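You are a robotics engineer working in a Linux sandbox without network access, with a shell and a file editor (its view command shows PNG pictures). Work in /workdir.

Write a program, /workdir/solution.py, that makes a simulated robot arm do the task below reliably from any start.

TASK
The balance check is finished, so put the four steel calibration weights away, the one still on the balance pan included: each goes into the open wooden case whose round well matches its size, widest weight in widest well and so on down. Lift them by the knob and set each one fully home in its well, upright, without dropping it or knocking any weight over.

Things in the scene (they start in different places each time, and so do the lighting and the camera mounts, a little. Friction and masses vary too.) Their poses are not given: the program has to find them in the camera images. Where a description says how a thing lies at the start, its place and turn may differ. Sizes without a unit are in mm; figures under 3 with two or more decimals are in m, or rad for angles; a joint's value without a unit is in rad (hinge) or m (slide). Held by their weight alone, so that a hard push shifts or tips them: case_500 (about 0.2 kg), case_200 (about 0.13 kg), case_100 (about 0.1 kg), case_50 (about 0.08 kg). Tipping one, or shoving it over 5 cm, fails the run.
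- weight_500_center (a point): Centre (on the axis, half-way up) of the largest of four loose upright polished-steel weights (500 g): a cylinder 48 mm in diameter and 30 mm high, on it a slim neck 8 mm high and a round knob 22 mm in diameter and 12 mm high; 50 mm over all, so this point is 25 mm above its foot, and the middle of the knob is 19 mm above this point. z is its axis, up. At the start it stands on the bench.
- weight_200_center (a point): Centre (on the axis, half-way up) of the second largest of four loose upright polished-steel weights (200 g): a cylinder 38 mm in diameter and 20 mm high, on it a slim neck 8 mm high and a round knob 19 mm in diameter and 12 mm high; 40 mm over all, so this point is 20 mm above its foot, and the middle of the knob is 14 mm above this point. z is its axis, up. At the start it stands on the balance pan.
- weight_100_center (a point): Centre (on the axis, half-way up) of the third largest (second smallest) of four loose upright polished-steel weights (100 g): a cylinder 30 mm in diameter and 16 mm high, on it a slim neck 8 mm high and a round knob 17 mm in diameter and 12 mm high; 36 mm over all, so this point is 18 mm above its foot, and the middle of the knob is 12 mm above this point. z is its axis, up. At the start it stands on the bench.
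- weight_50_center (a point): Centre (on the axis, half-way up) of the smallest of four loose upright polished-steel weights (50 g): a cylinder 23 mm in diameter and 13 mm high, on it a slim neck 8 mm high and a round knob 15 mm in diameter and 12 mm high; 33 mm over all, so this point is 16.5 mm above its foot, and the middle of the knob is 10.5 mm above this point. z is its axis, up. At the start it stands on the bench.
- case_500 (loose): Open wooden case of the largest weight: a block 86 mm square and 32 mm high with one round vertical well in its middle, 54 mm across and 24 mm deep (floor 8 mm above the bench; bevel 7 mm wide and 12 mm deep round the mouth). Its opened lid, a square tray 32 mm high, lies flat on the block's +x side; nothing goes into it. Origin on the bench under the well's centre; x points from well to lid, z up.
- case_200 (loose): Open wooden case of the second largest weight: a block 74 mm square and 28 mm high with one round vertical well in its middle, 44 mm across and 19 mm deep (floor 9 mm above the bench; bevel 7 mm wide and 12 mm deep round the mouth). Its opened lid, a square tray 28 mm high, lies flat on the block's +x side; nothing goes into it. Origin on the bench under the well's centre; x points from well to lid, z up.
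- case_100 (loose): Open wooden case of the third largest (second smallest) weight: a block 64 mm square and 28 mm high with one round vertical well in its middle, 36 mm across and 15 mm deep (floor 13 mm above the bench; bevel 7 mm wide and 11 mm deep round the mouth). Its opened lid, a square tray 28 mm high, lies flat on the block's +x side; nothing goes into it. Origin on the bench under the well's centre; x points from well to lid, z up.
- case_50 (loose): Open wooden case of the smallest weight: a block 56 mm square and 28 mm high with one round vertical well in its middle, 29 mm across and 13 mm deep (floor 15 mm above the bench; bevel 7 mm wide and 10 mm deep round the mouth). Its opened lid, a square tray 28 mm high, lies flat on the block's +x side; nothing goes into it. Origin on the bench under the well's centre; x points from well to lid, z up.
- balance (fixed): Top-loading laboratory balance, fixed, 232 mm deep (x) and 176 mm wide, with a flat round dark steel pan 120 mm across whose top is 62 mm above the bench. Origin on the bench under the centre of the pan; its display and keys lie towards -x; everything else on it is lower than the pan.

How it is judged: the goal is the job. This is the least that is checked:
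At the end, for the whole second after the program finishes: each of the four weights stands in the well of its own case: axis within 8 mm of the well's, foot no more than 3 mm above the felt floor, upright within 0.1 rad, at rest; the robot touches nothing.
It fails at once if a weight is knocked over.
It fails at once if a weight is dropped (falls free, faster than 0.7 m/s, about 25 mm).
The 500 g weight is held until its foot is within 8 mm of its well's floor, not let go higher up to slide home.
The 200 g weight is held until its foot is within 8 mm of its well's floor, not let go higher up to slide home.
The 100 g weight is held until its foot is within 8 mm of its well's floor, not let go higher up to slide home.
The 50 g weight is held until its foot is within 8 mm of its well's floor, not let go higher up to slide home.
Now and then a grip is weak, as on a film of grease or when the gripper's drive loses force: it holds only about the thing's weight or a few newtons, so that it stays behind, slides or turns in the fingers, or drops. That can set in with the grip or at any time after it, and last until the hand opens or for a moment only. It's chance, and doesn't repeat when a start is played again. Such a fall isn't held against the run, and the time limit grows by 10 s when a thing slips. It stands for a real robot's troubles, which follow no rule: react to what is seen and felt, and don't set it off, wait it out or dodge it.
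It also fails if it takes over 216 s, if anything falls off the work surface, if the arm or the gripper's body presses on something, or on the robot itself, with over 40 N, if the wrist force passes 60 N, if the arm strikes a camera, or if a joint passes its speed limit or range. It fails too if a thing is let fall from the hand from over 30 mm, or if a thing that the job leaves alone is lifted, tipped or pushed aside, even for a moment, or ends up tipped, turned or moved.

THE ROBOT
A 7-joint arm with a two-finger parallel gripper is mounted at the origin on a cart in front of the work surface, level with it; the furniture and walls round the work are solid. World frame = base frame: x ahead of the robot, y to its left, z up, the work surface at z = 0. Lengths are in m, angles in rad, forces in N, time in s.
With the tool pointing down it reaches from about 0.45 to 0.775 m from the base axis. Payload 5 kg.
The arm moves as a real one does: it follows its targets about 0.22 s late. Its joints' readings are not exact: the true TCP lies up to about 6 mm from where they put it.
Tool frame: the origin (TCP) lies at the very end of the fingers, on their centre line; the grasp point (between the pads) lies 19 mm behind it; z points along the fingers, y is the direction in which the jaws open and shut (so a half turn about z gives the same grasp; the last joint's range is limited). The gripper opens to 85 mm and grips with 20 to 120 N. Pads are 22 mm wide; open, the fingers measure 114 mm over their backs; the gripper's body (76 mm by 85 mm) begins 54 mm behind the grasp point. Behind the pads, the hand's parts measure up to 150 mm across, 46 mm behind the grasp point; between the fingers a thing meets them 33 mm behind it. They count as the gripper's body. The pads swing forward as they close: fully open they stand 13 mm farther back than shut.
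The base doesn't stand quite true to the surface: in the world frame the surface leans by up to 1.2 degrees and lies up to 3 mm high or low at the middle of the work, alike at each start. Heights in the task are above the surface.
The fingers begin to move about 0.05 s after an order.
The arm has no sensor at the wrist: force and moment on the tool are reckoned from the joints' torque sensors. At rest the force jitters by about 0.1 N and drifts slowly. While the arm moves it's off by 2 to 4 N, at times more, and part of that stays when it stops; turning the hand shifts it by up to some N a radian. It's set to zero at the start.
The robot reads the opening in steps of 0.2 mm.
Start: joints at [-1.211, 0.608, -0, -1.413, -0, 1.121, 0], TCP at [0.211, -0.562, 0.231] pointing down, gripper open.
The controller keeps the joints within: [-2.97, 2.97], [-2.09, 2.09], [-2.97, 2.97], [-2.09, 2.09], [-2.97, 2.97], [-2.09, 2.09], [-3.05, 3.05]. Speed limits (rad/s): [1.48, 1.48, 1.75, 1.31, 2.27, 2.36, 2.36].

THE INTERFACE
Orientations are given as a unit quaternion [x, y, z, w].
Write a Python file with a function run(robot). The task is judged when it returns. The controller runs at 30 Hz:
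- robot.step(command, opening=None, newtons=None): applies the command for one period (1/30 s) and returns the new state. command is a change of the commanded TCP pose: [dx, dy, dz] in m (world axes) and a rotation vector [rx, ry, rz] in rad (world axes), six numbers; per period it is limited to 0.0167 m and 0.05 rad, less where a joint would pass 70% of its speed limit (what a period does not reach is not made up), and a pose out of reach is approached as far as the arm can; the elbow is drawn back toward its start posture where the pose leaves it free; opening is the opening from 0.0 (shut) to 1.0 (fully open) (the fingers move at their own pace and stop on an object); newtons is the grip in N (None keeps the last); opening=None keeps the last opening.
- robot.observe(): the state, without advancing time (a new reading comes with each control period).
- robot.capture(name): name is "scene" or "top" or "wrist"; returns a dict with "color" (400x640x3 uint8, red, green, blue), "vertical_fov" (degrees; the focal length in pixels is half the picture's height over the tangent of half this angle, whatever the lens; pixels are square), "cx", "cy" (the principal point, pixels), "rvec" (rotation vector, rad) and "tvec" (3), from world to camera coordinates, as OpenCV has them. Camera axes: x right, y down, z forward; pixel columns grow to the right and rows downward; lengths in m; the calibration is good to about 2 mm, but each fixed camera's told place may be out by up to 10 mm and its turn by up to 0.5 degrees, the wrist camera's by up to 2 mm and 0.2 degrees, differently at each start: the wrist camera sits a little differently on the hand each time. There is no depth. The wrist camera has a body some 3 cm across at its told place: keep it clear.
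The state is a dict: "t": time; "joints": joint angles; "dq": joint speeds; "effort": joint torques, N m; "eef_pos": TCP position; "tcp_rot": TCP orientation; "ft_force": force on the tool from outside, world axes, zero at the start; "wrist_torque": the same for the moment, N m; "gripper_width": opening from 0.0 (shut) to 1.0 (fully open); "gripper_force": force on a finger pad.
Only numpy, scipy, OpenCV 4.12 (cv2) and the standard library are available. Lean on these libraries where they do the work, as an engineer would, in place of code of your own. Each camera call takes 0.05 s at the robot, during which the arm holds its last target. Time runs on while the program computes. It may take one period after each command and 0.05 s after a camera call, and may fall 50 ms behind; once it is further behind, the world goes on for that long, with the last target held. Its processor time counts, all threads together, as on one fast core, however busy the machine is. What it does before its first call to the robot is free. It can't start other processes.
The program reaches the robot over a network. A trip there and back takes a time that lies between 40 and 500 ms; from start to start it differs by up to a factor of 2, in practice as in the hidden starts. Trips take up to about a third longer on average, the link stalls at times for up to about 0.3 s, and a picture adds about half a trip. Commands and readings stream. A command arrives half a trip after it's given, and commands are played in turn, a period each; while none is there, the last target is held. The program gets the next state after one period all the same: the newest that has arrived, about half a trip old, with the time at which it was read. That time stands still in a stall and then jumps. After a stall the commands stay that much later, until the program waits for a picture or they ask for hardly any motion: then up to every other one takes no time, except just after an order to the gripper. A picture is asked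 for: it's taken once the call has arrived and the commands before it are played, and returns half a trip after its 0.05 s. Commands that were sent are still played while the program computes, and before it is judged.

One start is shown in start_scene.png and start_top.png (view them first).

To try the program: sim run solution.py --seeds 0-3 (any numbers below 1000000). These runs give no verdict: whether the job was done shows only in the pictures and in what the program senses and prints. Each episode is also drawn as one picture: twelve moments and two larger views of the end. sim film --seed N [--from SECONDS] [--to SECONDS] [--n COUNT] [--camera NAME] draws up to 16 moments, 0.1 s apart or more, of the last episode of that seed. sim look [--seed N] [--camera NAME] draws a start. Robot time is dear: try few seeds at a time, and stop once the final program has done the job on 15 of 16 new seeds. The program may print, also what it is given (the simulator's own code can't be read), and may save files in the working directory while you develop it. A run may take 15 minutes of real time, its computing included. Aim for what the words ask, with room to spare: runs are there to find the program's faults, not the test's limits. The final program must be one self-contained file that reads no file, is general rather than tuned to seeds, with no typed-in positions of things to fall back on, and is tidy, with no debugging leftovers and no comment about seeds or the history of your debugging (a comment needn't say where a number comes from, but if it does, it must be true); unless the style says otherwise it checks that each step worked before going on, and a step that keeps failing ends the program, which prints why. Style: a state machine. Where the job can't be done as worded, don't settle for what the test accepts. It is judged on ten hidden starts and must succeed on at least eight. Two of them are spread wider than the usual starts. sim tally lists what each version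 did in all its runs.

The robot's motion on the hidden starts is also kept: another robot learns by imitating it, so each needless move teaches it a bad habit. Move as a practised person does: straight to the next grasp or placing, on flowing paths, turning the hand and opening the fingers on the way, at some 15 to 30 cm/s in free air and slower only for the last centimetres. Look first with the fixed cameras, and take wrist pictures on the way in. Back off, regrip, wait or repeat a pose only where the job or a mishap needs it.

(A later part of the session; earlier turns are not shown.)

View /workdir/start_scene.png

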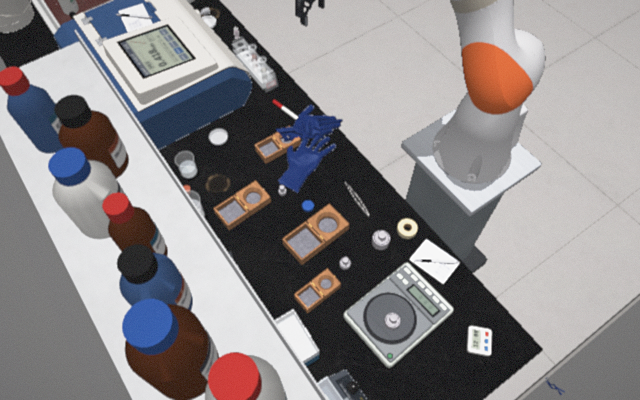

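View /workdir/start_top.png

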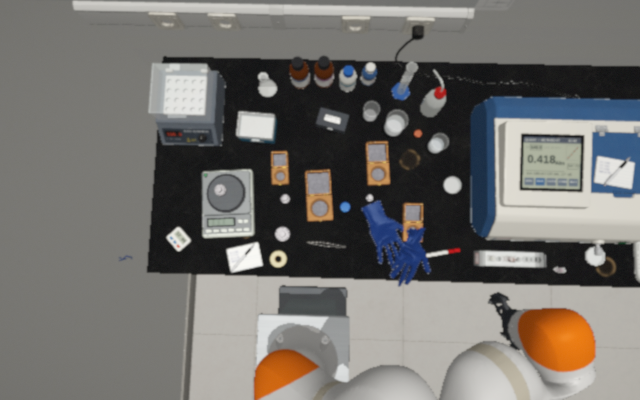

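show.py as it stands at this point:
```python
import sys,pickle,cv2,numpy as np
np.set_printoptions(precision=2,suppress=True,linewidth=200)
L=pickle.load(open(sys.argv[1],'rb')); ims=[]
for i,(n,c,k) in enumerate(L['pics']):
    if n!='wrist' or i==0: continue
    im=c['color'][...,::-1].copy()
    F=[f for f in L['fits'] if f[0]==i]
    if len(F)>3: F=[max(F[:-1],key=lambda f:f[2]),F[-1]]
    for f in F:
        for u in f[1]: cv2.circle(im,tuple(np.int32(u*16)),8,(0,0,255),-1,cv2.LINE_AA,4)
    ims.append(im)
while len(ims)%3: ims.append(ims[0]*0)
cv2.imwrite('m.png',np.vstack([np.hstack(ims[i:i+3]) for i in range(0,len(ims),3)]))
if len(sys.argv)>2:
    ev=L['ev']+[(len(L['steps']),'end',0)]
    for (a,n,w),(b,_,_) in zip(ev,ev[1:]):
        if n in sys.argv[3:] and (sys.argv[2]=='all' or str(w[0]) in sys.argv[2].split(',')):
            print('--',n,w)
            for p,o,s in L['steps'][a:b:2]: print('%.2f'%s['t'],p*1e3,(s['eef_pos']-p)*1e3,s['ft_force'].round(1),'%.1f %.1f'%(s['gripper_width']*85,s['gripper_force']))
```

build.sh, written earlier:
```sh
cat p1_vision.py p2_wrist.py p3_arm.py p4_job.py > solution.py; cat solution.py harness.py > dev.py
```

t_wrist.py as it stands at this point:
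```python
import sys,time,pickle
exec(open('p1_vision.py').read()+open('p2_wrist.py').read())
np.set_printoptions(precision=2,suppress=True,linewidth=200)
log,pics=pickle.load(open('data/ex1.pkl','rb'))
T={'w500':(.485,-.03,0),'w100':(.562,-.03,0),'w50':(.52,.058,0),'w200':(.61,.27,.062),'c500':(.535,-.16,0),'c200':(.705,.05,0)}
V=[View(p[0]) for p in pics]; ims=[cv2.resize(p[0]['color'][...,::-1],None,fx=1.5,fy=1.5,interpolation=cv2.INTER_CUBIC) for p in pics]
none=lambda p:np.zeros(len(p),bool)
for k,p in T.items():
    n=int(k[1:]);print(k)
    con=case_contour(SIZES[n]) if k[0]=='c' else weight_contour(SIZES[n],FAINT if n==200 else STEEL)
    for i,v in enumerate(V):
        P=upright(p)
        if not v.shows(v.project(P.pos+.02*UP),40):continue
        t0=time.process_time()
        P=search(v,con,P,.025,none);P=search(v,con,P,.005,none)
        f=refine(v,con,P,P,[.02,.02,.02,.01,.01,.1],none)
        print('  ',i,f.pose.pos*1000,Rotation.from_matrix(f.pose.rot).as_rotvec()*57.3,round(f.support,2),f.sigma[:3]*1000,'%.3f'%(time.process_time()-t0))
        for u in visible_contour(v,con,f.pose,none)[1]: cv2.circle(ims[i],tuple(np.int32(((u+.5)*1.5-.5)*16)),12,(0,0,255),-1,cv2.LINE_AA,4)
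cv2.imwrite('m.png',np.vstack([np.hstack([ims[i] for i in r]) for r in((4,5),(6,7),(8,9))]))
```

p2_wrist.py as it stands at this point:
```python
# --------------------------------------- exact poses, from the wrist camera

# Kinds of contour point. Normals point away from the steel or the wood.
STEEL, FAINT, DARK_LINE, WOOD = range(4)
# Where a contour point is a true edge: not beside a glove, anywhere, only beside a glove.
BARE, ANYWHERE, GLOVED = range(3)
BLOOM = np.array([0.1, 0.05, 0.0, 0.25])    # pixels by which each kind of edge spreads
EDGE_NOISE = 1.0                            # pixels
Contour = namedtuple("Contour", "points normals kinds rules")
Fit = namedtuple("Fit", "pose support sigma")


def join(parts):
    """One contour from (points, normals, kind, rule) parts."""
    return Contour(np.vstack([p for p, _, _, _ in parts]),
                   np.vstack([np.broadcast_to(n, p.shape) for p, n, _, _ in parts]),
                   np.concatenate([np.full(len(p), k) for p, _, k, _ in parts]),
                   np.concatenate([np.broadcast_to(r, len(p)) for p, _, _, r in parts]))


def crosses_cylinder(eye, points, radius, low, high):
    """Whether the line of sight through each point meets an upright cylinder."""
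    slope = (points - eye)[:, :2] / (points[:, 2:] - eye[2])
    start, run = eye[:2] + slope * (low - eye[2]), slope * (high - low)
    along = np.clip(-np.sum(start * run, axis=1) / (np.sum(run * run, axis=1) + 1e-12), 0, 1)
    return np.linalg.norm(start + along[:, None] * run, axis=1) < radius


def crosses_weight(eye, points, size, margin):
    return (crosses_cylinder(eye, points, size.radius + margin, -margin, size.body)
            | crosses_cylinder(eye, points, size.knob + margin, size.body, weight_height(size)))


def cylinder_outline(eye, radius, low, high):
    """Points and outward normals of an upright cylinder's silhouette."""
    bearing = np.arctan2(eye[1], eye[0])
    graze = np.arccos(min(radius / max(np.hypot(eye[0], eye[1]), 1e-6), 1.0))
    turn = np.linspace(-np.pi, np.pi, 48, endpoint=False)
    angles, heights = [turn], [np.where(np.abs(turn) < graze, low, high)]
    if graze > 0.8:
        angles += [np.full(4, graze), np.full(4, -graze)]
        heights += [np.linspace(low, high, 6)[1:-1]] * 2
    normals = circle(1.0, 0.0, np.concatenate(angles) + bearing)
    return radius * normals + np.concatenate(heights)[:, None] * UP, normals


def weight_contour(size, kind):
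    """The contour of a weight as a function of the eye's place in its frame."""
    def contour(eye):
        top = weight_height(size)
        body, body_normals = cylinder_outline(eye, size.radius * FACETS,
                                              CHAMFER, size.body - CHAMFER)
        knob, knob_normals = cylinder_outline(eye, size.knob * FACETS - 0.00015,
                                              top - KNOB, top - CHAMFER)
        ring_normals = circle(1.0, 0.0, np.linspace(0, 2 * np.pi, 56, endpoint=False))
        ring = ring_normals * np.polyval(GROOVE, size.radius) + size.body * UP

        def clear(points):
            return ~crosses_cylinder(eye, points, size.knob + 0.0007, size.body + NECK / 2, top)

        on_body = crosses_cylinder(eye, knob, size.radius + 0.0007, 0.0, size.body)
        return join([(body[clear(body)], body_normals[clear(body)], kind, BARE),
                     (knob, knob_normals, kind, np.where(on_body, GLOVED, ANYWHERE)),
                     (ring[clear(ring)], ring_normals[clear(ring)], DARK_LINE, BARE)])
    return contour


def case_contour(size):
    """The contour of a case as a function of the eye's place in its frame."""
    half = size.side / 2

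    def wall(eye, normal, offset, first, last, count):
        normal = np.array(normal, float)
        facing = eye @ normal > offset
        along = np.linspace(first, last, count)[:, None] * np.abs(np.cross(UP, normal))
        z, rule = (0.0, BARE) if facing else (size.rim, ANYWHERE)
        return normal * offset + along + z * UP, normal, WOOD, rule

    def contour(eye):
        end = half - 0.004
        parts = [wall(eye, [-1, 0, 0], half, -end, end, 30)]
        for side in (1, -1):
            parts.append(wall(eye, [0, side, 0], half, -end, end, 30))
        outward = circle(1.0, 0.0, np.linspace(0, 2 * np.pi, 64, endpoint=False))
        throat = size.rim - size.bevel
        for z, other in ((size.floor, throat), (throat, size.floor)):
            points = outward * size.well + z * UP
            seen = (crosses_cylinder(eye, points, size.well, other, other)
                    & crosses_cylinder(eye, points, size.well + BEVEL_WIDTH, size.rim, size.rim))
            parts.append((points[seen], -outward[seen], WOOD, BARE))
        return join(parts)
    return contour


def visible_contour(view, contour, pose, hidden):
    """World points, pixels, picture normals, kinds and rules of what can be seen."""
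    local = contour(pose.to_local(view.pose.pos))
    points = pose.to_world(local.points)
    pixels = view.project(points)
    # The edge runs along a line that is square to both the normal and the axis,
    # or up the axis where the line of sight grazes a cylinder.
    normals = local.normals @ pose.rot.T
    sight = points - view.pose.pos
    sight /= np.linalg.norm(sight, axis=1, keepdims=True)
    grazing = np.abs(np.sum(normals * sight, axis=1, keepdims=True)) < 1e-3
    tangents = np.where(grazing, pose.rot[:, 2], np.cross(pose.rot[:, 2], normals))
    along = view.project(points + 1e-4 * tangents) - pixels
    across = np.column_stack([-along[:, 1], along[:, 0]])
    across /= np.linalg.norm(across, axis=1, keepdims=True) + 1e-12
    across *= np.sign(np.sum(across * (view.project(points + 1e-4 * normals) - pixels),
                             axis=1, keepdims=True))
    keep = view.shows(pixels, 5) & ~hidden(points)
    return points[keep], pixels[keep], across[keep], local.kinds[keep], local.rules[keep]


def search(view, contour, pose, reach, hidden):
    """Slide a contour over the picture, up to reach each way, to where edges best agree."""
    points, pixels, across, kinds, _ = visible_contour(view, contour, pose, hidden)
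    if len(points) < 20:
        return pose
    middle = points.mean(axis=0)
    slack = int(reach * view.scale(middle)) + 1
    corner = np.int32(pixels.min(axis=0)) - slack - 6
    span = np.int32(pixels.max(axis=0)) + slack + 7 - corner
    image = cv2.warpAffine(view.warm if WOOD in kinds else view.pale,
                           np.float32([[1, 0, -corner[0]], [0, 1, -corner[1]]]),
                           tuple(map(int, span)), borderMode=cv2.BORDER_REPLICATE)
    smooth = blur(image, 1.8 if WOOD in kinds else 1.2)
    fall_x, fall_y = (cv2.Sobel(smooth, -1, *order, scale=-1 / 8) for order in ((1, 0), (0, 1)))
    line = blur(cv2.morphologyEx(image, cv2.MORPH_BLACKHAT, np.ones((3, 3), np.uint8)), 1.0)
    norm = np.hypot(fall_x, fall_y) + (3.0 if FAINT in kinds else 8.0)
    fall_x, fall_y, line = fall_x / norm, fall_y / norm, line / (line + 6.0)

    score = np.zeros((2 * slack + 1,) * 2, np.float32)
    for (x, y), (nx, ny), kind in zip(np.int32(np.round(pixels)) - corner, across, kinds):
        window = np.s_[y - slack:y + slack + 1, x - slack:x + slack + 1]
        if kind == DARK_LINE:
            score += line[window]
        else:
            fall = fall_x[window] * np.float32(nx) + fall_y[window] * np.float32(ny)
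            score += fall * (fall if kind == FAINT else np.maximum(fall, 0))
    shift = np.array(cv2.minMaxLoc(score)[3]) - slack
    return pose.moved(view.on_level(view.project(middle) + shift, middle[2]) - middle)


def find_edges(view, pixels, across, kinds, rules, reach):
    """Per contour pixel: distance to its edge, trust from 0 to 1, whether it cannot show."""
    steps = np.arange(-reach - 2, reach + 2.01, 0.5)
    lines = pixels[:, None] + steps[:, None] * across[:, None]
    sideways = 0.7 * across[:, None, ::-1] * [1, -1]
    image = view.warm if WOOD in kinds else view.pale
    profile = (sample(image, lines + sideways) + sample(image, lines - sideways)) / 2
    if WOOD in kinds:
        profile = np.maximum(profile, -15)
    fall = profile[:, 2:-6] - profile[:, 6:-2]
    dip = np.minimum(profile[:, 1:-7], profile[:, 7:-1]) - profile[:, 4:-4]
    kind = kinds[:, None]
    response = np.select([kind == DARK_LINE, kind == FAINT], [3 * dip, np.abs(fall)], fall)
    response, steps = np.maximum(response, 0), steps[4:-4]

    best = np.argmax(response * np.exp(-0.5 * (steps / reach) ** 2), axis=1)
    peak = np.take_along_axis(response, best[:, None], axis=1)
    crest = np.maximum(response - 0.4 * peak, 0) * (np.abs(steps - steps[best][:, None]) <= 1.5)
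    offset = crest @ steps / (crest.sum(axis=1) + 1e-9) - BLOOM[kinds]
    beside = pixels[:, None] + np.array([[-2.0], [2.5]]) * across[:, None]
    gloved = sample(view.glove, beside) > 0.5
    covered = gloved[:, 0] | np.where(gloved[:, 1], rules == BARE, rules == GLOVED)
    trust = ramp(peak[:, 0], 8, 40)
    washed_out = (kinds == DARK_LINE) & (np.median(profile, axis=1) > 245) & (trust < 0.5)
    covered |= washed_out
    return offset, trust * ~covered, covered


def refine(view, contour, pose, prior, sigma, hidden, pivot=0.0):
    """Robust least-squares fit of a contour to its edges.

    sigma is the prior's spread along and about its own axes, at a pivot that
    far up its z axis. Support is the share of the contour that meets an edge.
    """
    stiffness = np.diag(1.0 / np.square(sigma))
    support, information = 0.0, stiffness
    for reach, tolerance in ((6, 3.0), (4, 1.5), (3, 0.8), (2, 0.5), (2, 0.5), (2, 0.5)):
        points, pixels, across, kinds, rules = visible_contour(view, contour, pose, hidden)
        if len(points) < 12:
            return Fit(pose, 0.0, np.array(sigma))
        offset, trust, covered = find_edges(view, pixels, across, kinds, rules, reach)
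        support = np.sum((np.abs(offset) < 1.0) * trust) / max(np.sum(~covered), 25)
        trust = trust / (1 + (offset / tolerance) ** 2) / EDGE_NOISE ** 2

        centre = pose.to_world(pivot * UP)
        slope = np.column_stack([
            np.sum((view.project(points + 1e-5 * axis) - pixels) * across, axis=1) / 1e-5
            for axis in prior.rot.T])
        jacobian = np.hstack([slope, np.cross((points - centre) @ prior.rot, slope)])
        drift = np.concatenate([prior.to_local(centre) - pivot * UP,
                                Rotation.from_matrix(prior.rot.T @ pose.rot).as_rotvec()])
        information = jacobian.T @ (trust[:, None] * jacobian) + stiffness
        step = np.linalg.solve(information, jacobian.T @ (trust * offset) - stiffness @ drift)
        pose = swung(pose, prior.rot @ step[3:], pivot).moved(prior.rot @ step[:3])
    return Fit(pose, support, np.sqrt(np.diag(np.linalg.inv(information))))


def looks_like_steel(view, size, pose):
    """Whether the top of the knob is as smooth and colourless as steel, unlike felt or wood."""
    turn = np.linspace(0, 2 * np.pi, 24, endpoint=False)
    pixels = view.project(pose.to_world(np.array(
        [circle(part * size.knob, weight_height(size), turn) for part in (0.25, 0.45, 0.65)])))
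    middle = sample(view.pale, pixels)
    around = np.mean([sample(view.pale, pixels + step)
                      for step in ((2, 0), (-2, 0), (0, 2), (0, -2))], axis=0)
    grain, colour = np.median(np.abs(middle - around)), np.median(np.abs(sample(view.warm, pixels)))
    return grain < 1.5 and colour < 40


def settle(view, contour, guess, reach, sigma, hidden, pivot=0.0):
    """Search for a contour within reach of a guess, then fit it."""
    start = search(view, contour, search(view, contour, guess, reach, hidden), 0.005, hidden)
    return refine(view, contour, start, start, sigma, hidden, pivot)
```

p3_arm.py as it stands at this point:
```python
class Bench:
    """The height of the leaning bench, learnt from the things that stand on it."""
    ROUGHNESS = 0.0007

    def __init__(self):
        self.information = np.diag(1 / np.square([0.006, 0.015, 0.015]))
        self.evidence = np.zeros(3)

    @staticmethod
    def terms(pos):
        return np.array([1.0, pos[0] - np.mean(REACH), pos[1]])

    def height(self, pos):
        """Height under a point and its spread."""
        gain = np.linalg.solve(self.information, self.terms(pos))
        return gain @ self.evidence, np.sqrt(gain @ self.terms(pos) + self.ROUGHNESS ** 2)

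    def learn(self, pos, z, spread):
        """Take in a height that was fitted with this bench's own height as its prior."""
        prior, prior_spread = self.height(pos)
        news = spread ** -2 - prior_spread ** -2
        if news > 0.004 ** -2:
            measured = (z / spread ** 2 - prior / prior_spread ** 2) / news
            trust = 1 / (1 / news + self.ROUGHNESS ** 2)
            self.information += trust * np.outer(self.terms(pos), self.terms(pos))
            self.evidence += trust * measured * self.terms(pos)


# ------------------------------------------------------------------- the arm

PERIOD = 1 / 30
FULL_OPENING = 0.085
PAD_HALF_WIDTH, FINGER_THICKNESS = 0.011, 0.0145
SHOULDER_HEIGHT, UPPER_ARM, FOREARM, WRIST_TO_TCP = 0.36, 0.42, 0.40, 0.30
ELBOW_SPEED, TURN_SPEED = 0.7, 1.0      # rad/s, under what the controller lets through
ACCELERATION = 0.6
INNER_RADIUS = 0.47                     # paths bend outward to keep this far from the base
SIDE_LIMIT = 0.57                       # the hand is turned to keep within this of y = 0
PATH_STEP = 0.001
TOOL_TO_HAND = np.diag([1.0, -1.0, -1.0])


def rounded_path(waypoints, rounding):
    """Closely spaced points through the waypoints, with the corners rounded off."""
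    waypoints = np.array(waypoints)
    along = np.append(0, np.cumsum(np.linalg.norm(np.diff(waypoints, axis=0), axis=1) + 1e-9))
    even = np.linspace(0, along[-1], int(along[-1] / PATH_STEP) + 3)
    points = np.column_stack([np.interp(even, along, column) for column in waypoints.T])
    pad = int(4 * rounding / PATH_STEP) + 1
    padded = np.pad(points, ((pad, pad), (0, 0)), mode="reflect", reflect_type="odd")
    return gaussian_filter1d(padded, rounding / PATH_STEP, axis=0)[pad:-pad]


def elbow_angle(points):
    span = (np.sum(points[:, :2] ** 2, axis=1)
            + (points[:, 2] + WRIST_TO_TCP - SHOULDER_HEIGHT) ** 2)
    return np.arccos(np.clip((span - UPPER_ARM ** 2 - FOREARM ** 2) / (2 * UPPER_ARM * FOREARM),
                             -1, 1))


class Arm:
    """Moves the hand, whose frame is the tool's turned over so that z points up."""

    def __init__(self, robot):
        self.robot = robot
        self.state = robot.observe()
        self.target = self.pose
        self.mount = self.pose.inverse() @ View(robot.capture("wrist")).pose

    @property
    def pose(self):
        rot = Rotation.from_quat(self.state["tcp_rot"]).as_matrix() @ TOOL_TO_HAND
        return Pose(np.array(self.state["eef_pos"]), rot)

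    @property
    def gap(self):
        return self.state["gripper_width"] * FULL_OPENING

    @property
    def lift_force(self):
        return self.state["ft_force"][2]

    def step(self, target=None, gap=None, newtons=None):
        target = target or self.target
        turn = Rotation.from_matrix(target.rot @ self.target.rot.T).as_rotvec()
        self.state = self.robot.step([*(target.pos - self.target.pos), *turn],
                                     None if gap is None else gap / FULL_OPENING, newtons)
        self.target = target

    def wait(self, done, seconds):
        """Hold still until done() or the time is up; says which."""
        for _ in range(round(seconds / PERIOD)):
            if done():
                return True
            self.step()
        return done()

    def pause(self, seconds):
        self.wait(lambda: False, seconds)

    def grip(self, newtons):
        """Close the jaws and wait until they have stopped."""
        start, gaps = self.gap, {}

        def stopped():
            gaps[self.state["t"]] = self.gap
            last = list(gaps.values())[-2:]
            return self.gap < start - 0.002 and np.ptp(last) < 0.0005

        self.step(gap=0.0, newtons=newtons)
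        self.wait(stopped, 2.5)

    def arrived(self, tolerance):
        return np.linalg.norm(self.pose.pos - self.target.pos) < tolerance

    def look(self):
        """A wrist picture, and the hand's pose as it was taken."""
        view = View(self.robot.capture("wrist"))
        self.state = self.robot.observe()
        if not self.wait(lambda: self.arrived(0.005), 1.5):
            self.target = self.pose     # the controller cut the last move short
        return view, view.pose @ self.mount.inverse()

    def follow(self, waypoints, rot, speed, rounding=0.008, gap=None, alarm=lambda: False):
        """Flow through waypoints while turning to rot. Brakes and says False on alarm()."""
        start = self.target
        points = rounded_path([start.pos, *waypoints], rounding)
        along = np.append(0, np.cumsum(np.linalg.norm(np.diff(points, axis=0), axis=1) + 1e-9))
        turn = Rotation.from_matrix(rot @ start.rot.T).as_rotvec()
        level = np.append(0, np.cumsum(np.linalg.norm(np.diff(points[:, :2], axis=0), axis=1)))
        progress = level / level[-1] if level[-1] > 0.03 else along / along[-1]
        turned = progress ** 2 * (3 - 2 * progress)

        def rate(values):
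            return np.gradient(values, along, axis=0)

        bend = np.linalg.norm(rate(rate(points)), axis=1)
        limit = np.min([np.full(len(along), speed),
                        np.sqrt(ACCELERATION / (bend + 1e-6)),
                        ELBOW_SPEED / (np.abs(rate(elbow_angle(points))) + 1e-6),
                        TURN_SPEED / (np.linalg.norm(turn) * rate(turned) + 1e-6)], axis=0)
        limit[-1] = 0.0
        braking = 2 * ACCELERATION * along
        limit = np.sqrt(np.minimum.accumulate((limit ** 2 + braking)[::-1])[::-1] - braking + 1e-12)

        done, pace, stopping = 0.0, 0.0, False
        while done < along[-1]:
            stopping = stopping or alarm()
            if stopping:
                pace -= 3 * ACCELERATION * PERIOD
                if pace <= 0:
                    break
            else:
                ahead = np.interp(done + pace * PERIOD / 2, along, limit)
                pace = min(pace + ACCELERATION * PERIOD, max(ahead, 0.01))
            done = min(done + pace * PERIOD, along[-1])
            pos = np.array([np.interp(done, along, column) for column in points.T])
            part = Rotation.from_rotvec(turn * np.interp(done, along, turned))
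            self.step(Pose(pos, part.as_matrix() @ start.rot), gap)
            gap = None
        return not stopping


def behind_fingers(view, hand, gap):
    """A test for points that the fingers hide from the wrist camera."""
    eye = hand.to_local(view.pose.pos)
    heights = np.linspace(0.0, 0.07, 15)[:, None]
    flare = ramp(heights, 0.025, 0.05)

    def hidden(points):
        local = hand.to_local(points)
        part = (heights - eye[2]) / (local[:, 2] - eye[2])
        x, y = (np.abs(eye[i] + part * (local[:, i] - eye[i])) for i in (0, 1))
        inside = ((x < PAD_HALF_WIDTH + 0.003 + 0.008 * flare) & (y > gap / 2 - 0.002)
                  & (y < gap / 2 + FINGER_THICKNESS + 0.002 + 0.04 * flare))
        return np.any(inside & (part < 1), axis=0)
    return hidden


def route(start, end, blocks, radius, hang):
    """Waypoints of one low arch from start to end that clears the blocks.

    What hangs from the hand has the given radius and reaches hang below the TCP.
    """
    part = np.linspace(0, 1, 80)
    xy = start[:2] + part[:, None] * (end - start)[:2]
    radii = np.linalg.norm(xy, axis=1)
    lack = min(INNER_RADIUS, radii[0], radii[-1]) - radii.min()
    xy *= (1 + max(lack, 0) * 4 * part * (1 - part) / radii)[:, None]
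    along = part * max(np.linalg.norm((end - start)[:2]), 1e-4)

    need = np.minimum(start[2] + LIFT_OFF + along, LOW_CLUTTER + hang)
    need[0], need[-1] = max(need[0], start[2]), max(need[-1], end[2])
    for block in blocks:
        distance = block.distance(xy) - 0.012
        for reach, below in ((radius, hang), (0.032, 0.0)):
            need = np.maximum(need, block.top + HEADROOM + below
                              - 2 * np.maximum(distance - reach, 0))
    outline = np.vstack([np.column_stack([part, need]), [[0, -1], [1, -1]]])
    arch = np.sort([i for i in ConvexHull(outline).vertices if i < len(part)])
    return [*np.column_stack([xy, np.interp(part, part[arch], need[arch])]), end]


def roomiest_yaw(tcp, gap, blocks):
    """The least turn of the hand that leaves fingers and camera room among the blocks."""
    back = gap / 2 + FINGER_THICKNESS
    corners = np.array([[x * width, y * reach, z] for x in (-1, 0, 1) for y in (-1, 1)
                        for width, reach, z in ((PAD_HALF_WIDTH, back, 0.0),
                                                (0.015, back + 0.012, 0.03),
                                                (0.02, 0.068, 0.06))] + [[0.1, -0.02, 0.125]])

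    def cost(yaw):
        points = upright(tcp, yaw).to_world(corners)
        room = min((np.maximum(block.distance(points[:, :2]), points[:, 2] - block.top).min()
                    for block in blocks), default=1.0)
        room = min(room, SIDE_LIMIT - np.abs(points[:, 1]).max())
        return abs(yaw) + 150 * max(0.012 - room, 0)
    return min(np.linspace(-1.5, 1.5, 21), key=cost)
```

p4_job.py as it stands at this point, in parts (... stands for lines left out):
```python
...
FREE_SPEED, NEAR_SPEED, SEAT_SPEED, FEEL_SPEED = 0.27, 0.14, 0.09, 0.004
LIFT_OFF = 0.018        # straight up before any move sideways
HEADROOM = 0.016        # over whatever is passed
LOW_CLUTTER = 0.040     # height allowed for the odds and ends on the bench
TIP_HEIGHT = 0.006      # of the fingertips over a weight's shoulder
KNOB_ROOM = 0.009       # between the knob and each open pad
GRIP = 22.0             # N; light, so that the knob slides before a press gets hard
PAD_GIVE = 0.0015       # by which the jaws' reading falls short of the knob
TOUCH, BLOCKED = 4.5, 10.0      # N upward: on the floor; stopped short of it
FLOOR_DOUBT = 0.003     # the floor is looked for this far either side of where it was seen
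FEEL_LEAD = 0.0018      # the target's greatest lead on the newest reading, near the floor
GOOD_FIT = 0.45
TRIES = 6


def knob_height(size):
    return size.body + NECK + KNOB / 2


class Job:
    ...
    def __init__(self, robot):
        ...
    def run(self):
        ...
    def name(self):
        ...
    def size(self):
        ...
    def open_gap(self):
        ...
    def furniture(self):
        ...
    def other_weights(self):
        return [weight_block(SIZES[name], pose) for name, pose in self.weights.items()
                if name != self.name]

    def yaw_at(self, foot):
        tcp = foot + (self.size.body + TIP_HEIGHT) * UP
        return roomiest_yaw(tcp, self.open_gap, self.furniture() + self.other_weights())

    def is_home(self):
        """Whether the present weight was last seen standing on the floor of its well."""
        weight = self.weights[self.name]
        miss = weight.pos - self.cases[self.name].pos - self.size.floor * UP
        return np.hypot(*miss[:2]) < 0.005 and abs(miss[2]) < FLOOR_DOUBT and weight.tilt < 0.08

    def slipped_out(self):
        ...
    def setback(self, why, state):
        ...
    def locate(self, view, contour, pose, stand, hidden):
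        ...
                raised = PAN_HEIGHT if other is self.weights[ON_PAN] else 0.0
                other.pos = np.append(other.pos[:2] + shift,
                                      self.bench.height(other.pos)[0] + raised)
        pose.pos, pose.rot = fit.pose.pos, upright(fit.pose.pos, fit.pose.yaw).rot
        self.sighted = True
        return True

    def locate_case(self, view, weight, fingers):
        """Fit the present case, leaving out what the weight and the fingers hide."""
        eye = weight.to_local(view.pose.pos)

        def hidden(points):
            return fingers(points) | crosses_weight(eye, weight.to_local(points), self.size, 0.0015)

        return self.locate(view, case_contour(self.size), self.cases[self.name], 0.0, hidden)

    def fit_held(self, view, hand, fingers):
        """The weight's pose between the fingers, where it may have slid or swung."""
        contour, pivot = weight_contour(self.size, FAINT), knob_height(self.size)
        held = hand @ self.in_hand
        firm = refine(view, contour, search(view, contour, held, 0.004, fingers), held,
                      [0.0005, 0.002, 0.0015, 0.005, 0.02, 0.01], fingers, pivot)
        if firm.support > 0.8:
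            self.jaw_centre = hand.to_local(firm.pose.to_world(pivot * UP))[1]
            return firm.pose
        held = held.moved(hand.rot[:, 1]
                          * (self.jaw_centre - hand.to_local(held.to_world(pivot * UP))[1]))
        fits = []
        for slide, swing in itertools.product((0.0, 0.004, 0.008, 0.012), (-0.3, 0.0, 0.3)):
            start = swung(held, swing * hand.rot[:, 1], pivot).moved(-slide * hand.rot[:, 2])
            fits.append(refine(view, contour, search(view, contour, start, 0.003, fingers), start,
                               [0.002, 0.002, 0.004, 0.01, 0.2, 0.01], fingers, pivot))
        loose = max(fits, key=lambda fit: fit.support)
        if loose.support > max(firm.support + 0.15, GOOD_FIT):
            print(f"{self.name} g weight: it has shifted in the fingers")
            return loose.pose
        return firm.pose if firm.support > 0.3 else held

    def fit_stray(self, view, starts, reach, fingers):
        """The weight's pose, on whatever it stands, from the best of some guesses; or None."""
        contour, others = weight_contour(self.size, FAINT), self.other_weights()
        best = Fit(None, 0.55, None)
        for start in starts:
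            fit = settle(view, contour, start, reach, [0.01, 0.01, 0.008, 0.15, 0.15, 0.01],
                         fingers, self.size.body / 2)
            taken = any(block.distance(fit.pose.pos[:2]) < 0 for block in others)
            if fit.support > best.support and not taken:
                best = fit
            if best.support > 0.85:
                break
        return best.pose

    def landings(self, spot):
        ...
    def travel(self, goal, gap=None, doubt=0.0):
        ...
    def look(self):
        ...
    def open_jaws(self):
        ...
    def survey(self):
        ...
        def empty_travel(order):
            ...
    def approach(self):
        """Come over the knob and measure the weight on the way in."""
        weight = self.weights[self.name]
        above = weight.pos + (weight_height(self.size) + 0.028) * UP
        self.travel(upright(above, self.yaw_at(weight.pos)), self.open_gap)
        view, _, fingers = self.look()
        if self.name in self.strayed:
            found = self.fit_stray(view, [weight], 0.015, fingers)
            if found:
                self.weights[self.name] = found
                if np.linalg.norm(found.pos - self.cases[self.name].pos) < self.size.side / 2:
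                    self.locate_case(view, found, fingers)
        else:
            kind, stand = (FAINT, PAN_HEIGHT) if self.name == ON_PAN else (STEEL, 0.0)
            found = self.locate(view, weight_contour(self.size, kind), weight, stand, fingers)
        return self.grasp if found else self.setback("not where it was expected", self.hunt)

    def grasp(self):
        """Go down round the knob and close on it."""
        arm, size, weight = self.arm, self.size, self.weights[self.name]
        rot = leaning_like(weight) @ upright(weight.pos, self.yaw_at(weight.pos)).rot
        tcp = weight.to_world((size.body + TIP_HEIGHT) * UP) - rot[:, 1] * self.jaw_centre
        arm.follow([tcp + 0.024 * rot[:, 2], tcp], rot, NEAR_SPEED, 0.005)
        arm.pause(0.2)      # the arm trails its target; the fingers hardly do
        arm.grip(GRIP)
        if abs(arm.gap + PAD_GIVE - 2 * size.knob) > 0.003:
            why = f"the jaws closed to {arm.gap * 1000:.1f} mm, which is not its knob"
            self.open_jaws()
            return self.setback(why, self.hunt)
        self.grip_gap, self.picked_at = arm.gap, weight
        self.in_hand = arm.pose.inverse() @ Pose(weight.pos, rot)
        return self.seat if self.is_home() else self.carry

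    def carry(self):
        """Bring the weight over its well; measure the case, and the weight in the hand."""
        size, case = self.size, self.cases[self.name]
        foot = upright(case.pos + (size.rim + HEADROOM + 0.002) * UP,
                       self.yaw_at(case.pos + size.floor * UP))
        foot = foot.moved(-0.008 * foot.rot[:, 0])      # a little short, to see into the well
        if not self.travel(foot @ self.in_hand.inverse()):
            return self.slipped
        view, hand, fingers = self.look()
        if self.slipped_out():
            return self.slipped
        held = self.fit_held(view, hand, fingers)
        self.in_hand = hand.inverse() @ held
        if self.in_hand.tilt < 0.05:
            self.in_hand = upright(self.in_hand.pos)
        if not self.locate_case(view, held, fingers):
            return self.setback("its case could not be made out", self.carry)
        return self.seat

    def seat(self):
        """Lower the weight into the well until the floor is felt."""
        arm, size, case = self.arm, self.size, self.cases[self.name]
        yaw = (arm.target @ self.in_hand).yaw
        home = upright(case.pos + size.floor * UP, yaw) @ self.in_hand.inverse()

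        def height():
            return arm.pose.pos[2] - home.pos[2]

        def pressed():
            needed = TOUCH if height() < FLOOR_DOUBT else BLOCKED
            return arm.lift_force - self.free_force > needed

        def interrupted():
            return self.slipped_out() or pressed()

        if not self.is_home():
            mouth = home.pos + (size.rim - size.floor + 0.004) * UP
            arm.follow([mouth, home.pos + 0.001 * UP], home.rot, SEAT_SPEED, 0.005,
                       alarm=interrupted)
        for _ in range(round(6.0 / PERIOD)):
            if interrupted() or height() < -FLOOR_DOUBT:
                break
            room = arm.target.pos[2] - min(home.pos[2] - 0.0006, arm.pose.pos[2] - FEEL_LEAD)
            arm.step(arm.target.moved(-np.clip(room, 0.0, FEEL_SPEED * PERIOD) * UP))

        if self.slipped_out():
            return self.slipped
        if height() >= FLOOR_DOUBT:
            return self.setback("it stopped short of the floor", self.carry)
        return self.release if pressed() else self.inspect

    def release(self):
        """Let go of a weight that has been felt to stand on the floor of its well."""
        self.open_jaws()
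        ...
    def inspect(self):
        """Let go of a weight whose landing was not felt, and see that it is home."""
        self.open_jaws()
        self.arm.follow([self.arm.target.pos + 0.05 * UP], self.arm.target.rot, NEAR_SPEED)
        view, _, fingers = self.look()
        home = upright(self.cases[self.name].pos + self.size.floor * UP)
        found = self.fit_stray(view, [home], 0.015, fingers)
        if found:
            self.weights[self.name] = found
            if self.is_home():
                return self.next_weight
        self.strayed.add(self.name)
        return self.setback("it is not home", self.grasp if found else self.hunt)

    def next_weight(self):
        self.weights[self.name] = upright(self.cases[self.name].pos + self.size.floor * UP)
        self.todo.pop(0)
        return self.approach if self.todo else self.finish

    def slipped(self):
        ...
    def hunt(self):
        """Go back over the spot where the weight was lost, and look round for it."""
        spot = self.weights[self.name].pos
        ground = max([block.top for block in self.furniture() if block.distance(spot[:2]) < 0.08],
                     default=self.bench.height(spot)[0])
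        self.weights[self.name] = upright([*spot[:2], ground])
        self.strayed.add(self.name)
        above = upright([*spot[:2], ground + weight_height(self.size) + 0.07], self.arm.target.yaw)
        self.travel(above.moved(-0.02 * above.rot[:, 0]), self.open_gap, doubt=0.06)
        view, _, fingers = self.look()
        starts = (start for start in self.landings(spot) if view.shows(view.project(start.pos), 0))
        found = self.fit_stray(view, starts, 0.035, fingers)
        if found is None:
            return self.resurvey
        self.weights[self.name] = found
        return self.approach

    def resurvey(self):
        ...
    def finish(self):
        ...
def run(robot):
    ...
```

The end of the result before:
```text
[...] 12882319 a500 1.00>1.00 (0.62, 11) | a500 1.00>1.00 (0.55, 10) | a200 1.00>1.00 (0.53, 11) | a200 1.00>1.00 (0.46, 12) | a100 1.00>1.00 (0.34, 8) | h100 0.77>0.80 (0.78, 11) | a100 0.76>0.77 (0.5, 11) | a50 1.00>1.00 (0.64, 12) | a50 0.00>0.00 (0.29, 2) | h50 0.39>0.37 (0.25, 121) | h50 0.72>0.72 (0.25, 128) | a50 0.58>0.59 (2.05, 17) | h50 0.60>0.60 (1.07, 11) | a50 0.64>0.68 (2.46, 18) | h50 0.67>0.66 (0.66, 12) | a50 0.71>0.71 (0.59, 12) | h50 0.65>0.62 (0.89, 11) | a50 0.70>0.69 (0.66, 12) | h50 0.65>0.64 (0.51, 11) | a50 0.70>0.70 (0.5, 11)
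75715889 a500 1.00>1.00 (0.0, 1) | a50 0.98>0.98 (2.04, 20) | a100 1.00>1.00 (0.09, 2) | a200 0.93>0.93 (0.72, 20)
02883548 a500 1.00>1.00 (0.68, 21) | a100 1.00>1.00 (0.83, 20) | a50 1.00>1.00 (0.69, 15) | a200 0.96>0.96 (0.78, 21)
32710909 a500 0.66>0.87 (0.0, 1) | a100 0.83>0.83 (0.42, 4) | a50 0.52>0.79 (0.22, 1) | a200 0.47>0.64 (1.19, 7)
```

```bash
cd /workdir; python3 - <<'E'
s=open('p2_wrist.py').read()
a=s.index('def looks_like_steel');b=s.index('def settle(');s=s[:a]+s[b:]
open('p2_wrist.py','w').write(s)

s=open('p3_arm.py').read()
s=s.replace('''        view = View(self.robot.capture("wrist"))
        self.state''','''        self.pause(0.15)                # the arm trails its target, and speed blurs the picture
        view = View(self.robot.capture("wrist"))
        self.state''').replace("self.arrived(0.005), 1.5","self.arrived(0.003), 1.5")
s=s.replace('''        done, pace, stopping''','''        crawl = min(0.01, TURN_SPEED * along[-1] / (1.5 * np.linalg.norm(turn) + 1e-3))
        done, pace, stopping''').replace("max(ahead, 0.01)","max(ahead, crawl)")
open('p3_arm.py','w').write(s)

s=open('p4_job.py').read()
def rep(a,b):
    global s
    assert a in s,a
    s=s.replace(a,b)
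rep("best = Fit(None, 0.55, None)","best = Fit(None, SURE_FIT, None)")
rep("GOOD_FIT = 0.45\n","GOOD_FIT, SURE_FIT = 0.45, 0.65     # support needed where a thing is expected; anywhere else\n")
rep('''            taken = any(block.distance(fit.pose.pos[:2]) < 0 for block in others)
            if fit.support > best.support and not taken:
''','''            knob = view.project(fit.pose.to_world(weight_height(self.size) * UP))
            coloured = abs(sample(view.warm, knob[None, None]).item()) > 45
            taken = any(block.distance(fit.pose.pos[:2]) < self.size.radius / 2 for block in others)
            if fit.support > best.support and not coloured and not taken:
''')
rep("upright(weight.pos, self.yaw_at(weight.pos)).rot","upright(weight.pos, arm.target.yaw).rot")
a=s.index("        view, _, fingers = self.look()\n        if self.name in self.strayed");b=s.index("    def grasp")
s=s[:a]+'''        if any(self.sight_weight() for _ in range(2)):
            return self.grasp
        return self.setback("not where it was expected", self.hunt)

'''+s[b:]
rep("    def locate_case(",'''    def sight_weight(self):
        """Take a picture and measure the present weight near its known place; says if it could."""
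        view, _, fingers = self.look()
        weight = self.weights[self.name]
        if self.name not in self.strayed:
            kind, stand = (FAINT, PAN_HEIGHT) if self.name == ON_PAN else (STEEL, 0.0)
            return self.locate(view, weight_contour(self.size, kind), weight, stand, fingers)
        found = self.fit_stray(view, [weight], 0.015, fingers)
        if found is None:
            return False
        self.weights[self.name] = found
        if np.linalg.norm(found.pos - self.cases[self.name].pos) < self.size.side / 2:
            self.locate_case(view, found, fingers)
        return True

    def locate_case(''')
a=s.index("        view, _, fingers = self.look()\n        home = upright");b=s.index("    def next_weight")
s=s[:a]+'''        self.strayed.add(self.name)
        if not self.sight_weight():
            return self.setback("it is not in its well", self.hunt)
        return self.next_weight if self.is_home() else self.setback("it is not home", self.grasp)

'''+s[b:]
rep('''        self.arm.follow([self.arm.target.pos + 0.05 * UP], self.arm.target.rot, NEAR_SPEED)
''','''        self.arm.follow([self.arm.target.pos + 0.05 * UP], self.arm.target.rot, NEAR_SPEED)
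        self.weights[self.name] = self.home()
''')
rep('''    def is_home(self):''','''    def home(self, yaw=0.0):
        """The present weight's pose on the floor of its well."""
        return upright(self.cases[self.name].pos + self.size.floor * UP, yaw)

    def is_home(self):''')
rep("miss = weight.pos - self.cases[self.name].pos - self.size.floor * UP","miss = weight.pos - self.home().pos")
rep("self.weights[self.name] = upright(self.cases[self.name].pos + self.size.floor * UP)","self.weights[self.name] = self.home()")
rep('''        arm, size, case = self.arm, self.size, self.cases[self.name]
        yaw = (arm.target @ self.in_hand).yaw
        home = upright(case.pos + size.floor * UP, yaw) @ self.in_hand.inverse()
''','''        arm, size = self.arm, self.size
        home = self.home((arm.target @ self.in_hand).yaw) @ self.in_hand.inverse()
''')
rep('''        foot = upright(case.pos + (size.rim + HEADROOM + 0.002) * UP,
                       self.yaw_at(case.pos + size.floor * UP))''','''        foot = upright(case.pos + (size.rim + HEADROOM + 0.002) * UP, self.yaw_at(self.home().pos))''')
rep('''            if interrupted() or height() < -FLOOR_DOUBT:
                break
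            room = arm.target.pos[2] - min(home.pos[2] - 0.0006, arm.pose.pos[2] - FEEL_LEAD)
''','''            if interrupted() or height() < 0.0002 - FLOOR_DOUBT:
                break
            lowest = np.clip(height() - FEEL_LEAD, -FLOOR_DOUBT, -0.0006)
            room = arm.target.pos[2] - home.pos[2] - lowest
''')
rep("        if firm.support > 0.8:\n            self.jaw_centre = hand.to_local(firm.pose.to_world(pivot * UP))[1]\n            return firm.pose",
"""        moved = hand.to_local(firm.pose.pos) - self.in_hand.pos
        if firm.support > 0.7 and np.hypot(moved[0], moved[2]) < 0.002:
            self.jaw_centre = hand.to_local(firm.pose.to_world(pivot * UP))[1]
            return firm.pose""")
rep('''        if loose.support > max(firm.support + 0.15, GOOD_FIT):
            print(f"{self.name} g weight: it has shifted in the fingers")
            return loose.pose
        return firm.pose if firm.support > 0.3 else held
''','''        if loose.support > max(firm.support + 0.08, GOOD_FIT):
            print(f"{self.name} g weight: it has shifted in the fingers")
            return loose.pose
        if firm.support > 0.3:
            return firm.pose
        return held if self.arm.state["gripper_force"] > GRIP / 2 else None
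''')
rep('''"""The weight's pose between the fingers, where it may have slid or swung."""''','''"""The weight's pose between the fingers, where it may have slid or swung; None if gone."""''')
rep('''        if self.slipped_out():
            return self.slipped
        held = self.fit_held(view, hand, fingers)
''','''        held = None if self.slipped_out() else self.fit_held(view, hand, fingers)
        if held is None:
            return self.slipped
''')
open('p4_job.py','w').write(s)
E
cat > fault2.py <<'E'

# ---- fault injection (development only): wrong in-hand belief, unfelt landing
_g=Job.grasp; _ll=leaning_like; _TIP=TIP_HEIGHT; _TOUCH=TOUCH
def grasp(self):
    global leaning_like,TIP_HEIGHT,TOUCH
    up,sw={500:(.007,0),200:(.001,.25),100:(.004,-.2),50:(0,0)}[self.name]
    leaning_like=lambda p:Rotation.from_rotvec(sw*self.arm.target.rot[:,1]).as_matrix()
    TIP_HEIGHT=_TIP+up; r=_g(self); TIP_HEIGHT=_TIP
    if self.name!=50: self.in_hand=upright([0,self.jaw_centre,-self.size.body-_TIP])
    TOUCH=100 if self.name==50 else _TOUCH
    return r
Job.grasp=grasp
_fh=Job.fit_held
def fit_held(self,view,hand,f):
    _QUIET[0]=True; p=_fh(self,view,hand,f); _QUIET[0]=False; q=hand.inverse()@p
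    print('    in hand',q.pos*1e3,Rotation.from_matrix(q.rot).as_rotvec(),[round(float(f[2]),2) for f in _LOG['fits'] if f[0]==len(_LOG['pics'])-1]); return p
Job.fit_held=fit_held
E
sh build.sh; cat dev.py fault2.py > f2.py; sim run f2.py --seeds 100 > o1.txt; cat o1.txt; python3 show.py $(grep -o 'data/run.*pkl' o1.txt)
```

View /workdir/m.png

```text
seed 100: ran (43.95 s, 0.52 s of it while the program computed)
  peaks (forces smoothed over 0.04 s; joint_speed as a share of its limit): {'wrist_N': 18.11, 'joint_speed': 0.53}
  printed:
    data/run_1799227651829975946.pkl
    0.0 approach [500]
        fit [ 515.69 -105.2     4.01] d [ 1.45 -0.71  4.01] rot [-0.23 -0.14 -0.  ] sup 1.00 sz 0.48
        grip 20.1 F 22.4 yaw -0.00
        in hand [  0.77  -1.44 -39.87] [-0.  0.  0.] [0.89, 0.39, 0.91, 0.68, 0.42, 0.91, 0.76, 0.5, 0.9, 0.7, 0.5, 0.88, 0.69]
        fit [652.72  25.12   3.44] d [ 0.46 -0.17  0.11] rot [-0.15 -0.01 -0.09] sup 1.00 sz 0.34
        seat: foot-floor 2.91  F 14.2
    10.0 approach [100]
        fit [422.88  92.24   0.46] d [-1.56  0.43 -3.21] rot [-0.1   0.16  0.  ] sup 0.97 sz 0.84
    100 g weight: the jaws closed to 0.0 mm, which is not its knob
        grip 20.8 F 0.0 yaw -0.00
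    14.3 hunt [100]
        stray [422.85  92.16   1.16] tilt 0.01 [0.98]
    17.2 approach [100]
        fit [444.07  87.03  80.97] d [ 0.76 -0.18 -0.42] rot [-0.75 -3.68 -0.01] sup 0.13 sz 3.69
        fit [445.87  87.06  87.38] d [2.53 0.2  6.  ] rot [0.68 1.19 0.  ] sup 0.11 sz 2.60
    100 g weight: not where it was expected
    19.2 hunt [100]
        stray [423.03  92.07   0.31] tilt 0.02 [0.94]
    20.4 approach [100]
        fit [426.58  80.48  83.13] d [-0.13 -1.65  0.13] rot [ 0.   -0.06 -0.  ] sup 0.04 sz 7.21
        fit [426.89  82.42  82.94] d [ 0.04  0.57 -0.06] rot [ 0.16  0.09 -0.  ] sup 0.04 sz 7.31
    100 g weight: not where it was expected
    22.3 hunt [100]
        stray [423.12  92.01   0.19] tilt 0.02 [0.9]
    25.1 approach [100]
        fit [412.11  90.65  82.17] d [0. 0. 0.] rot [0. 0. 0.] sup 0.00 sz 8.00
        fit [420.17  82.25  82.17] d [0. 0. 0.] rot [0. 0. 0.] sup 0.00 sz 8.00
    100 g weight: not where it was expected
    27.0 hunt [100]
        stray [423.11  91.91   0.08] tilt 0.02 [0.91]
    29.9 approach [100]
        fit [414.7   83.57  81.94] d [0. 0. 0.] rot [0. 0. 0.] sup 0.00 sz 8.00
        fit [415.96  90.11  81.94] d [0. 0. 0.] rot [0. 0. 0.] sup 0.00 sz 8.00
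    100 g weight: not where it was expected
    31.9 hunt [100]
        stray [423.02  91.91   0.01] tilt 0.02 [0.9]
    34.7 approach [100]
        fit [409.02  88.18  79.83] d [0. 0. 0.] rot [0. 0. 0.] sup 0.00 sz 8.00
        fit [412.79  89.82  79.83] d [0. 0. 0.] rot [0. 0. 0.] sup 0.00 sz 8.00
    100 g weight: not where it was expected
    36.7 hunt [100]
        stray [422.99  91.89   0.13] tilt 0.02 [0.93]
    39.6 approach [100]
        fit [395.07 120.76  80.75] d [0. 0. 0.] rot [0. 0. 0.] sup 0.00 sz 8.00
        fit [398.96 118.83  80.75] d [0. 0. 0.] rot [0. 0. 0.] sup 0.00 sz 8.00
    100 g weight: not where it was expected
    stopped: the 100 g weight keeps failing; last: not where it was expected
seed 100 drawn, picture: /workdir/pics/film_20_100.png
1 run
```

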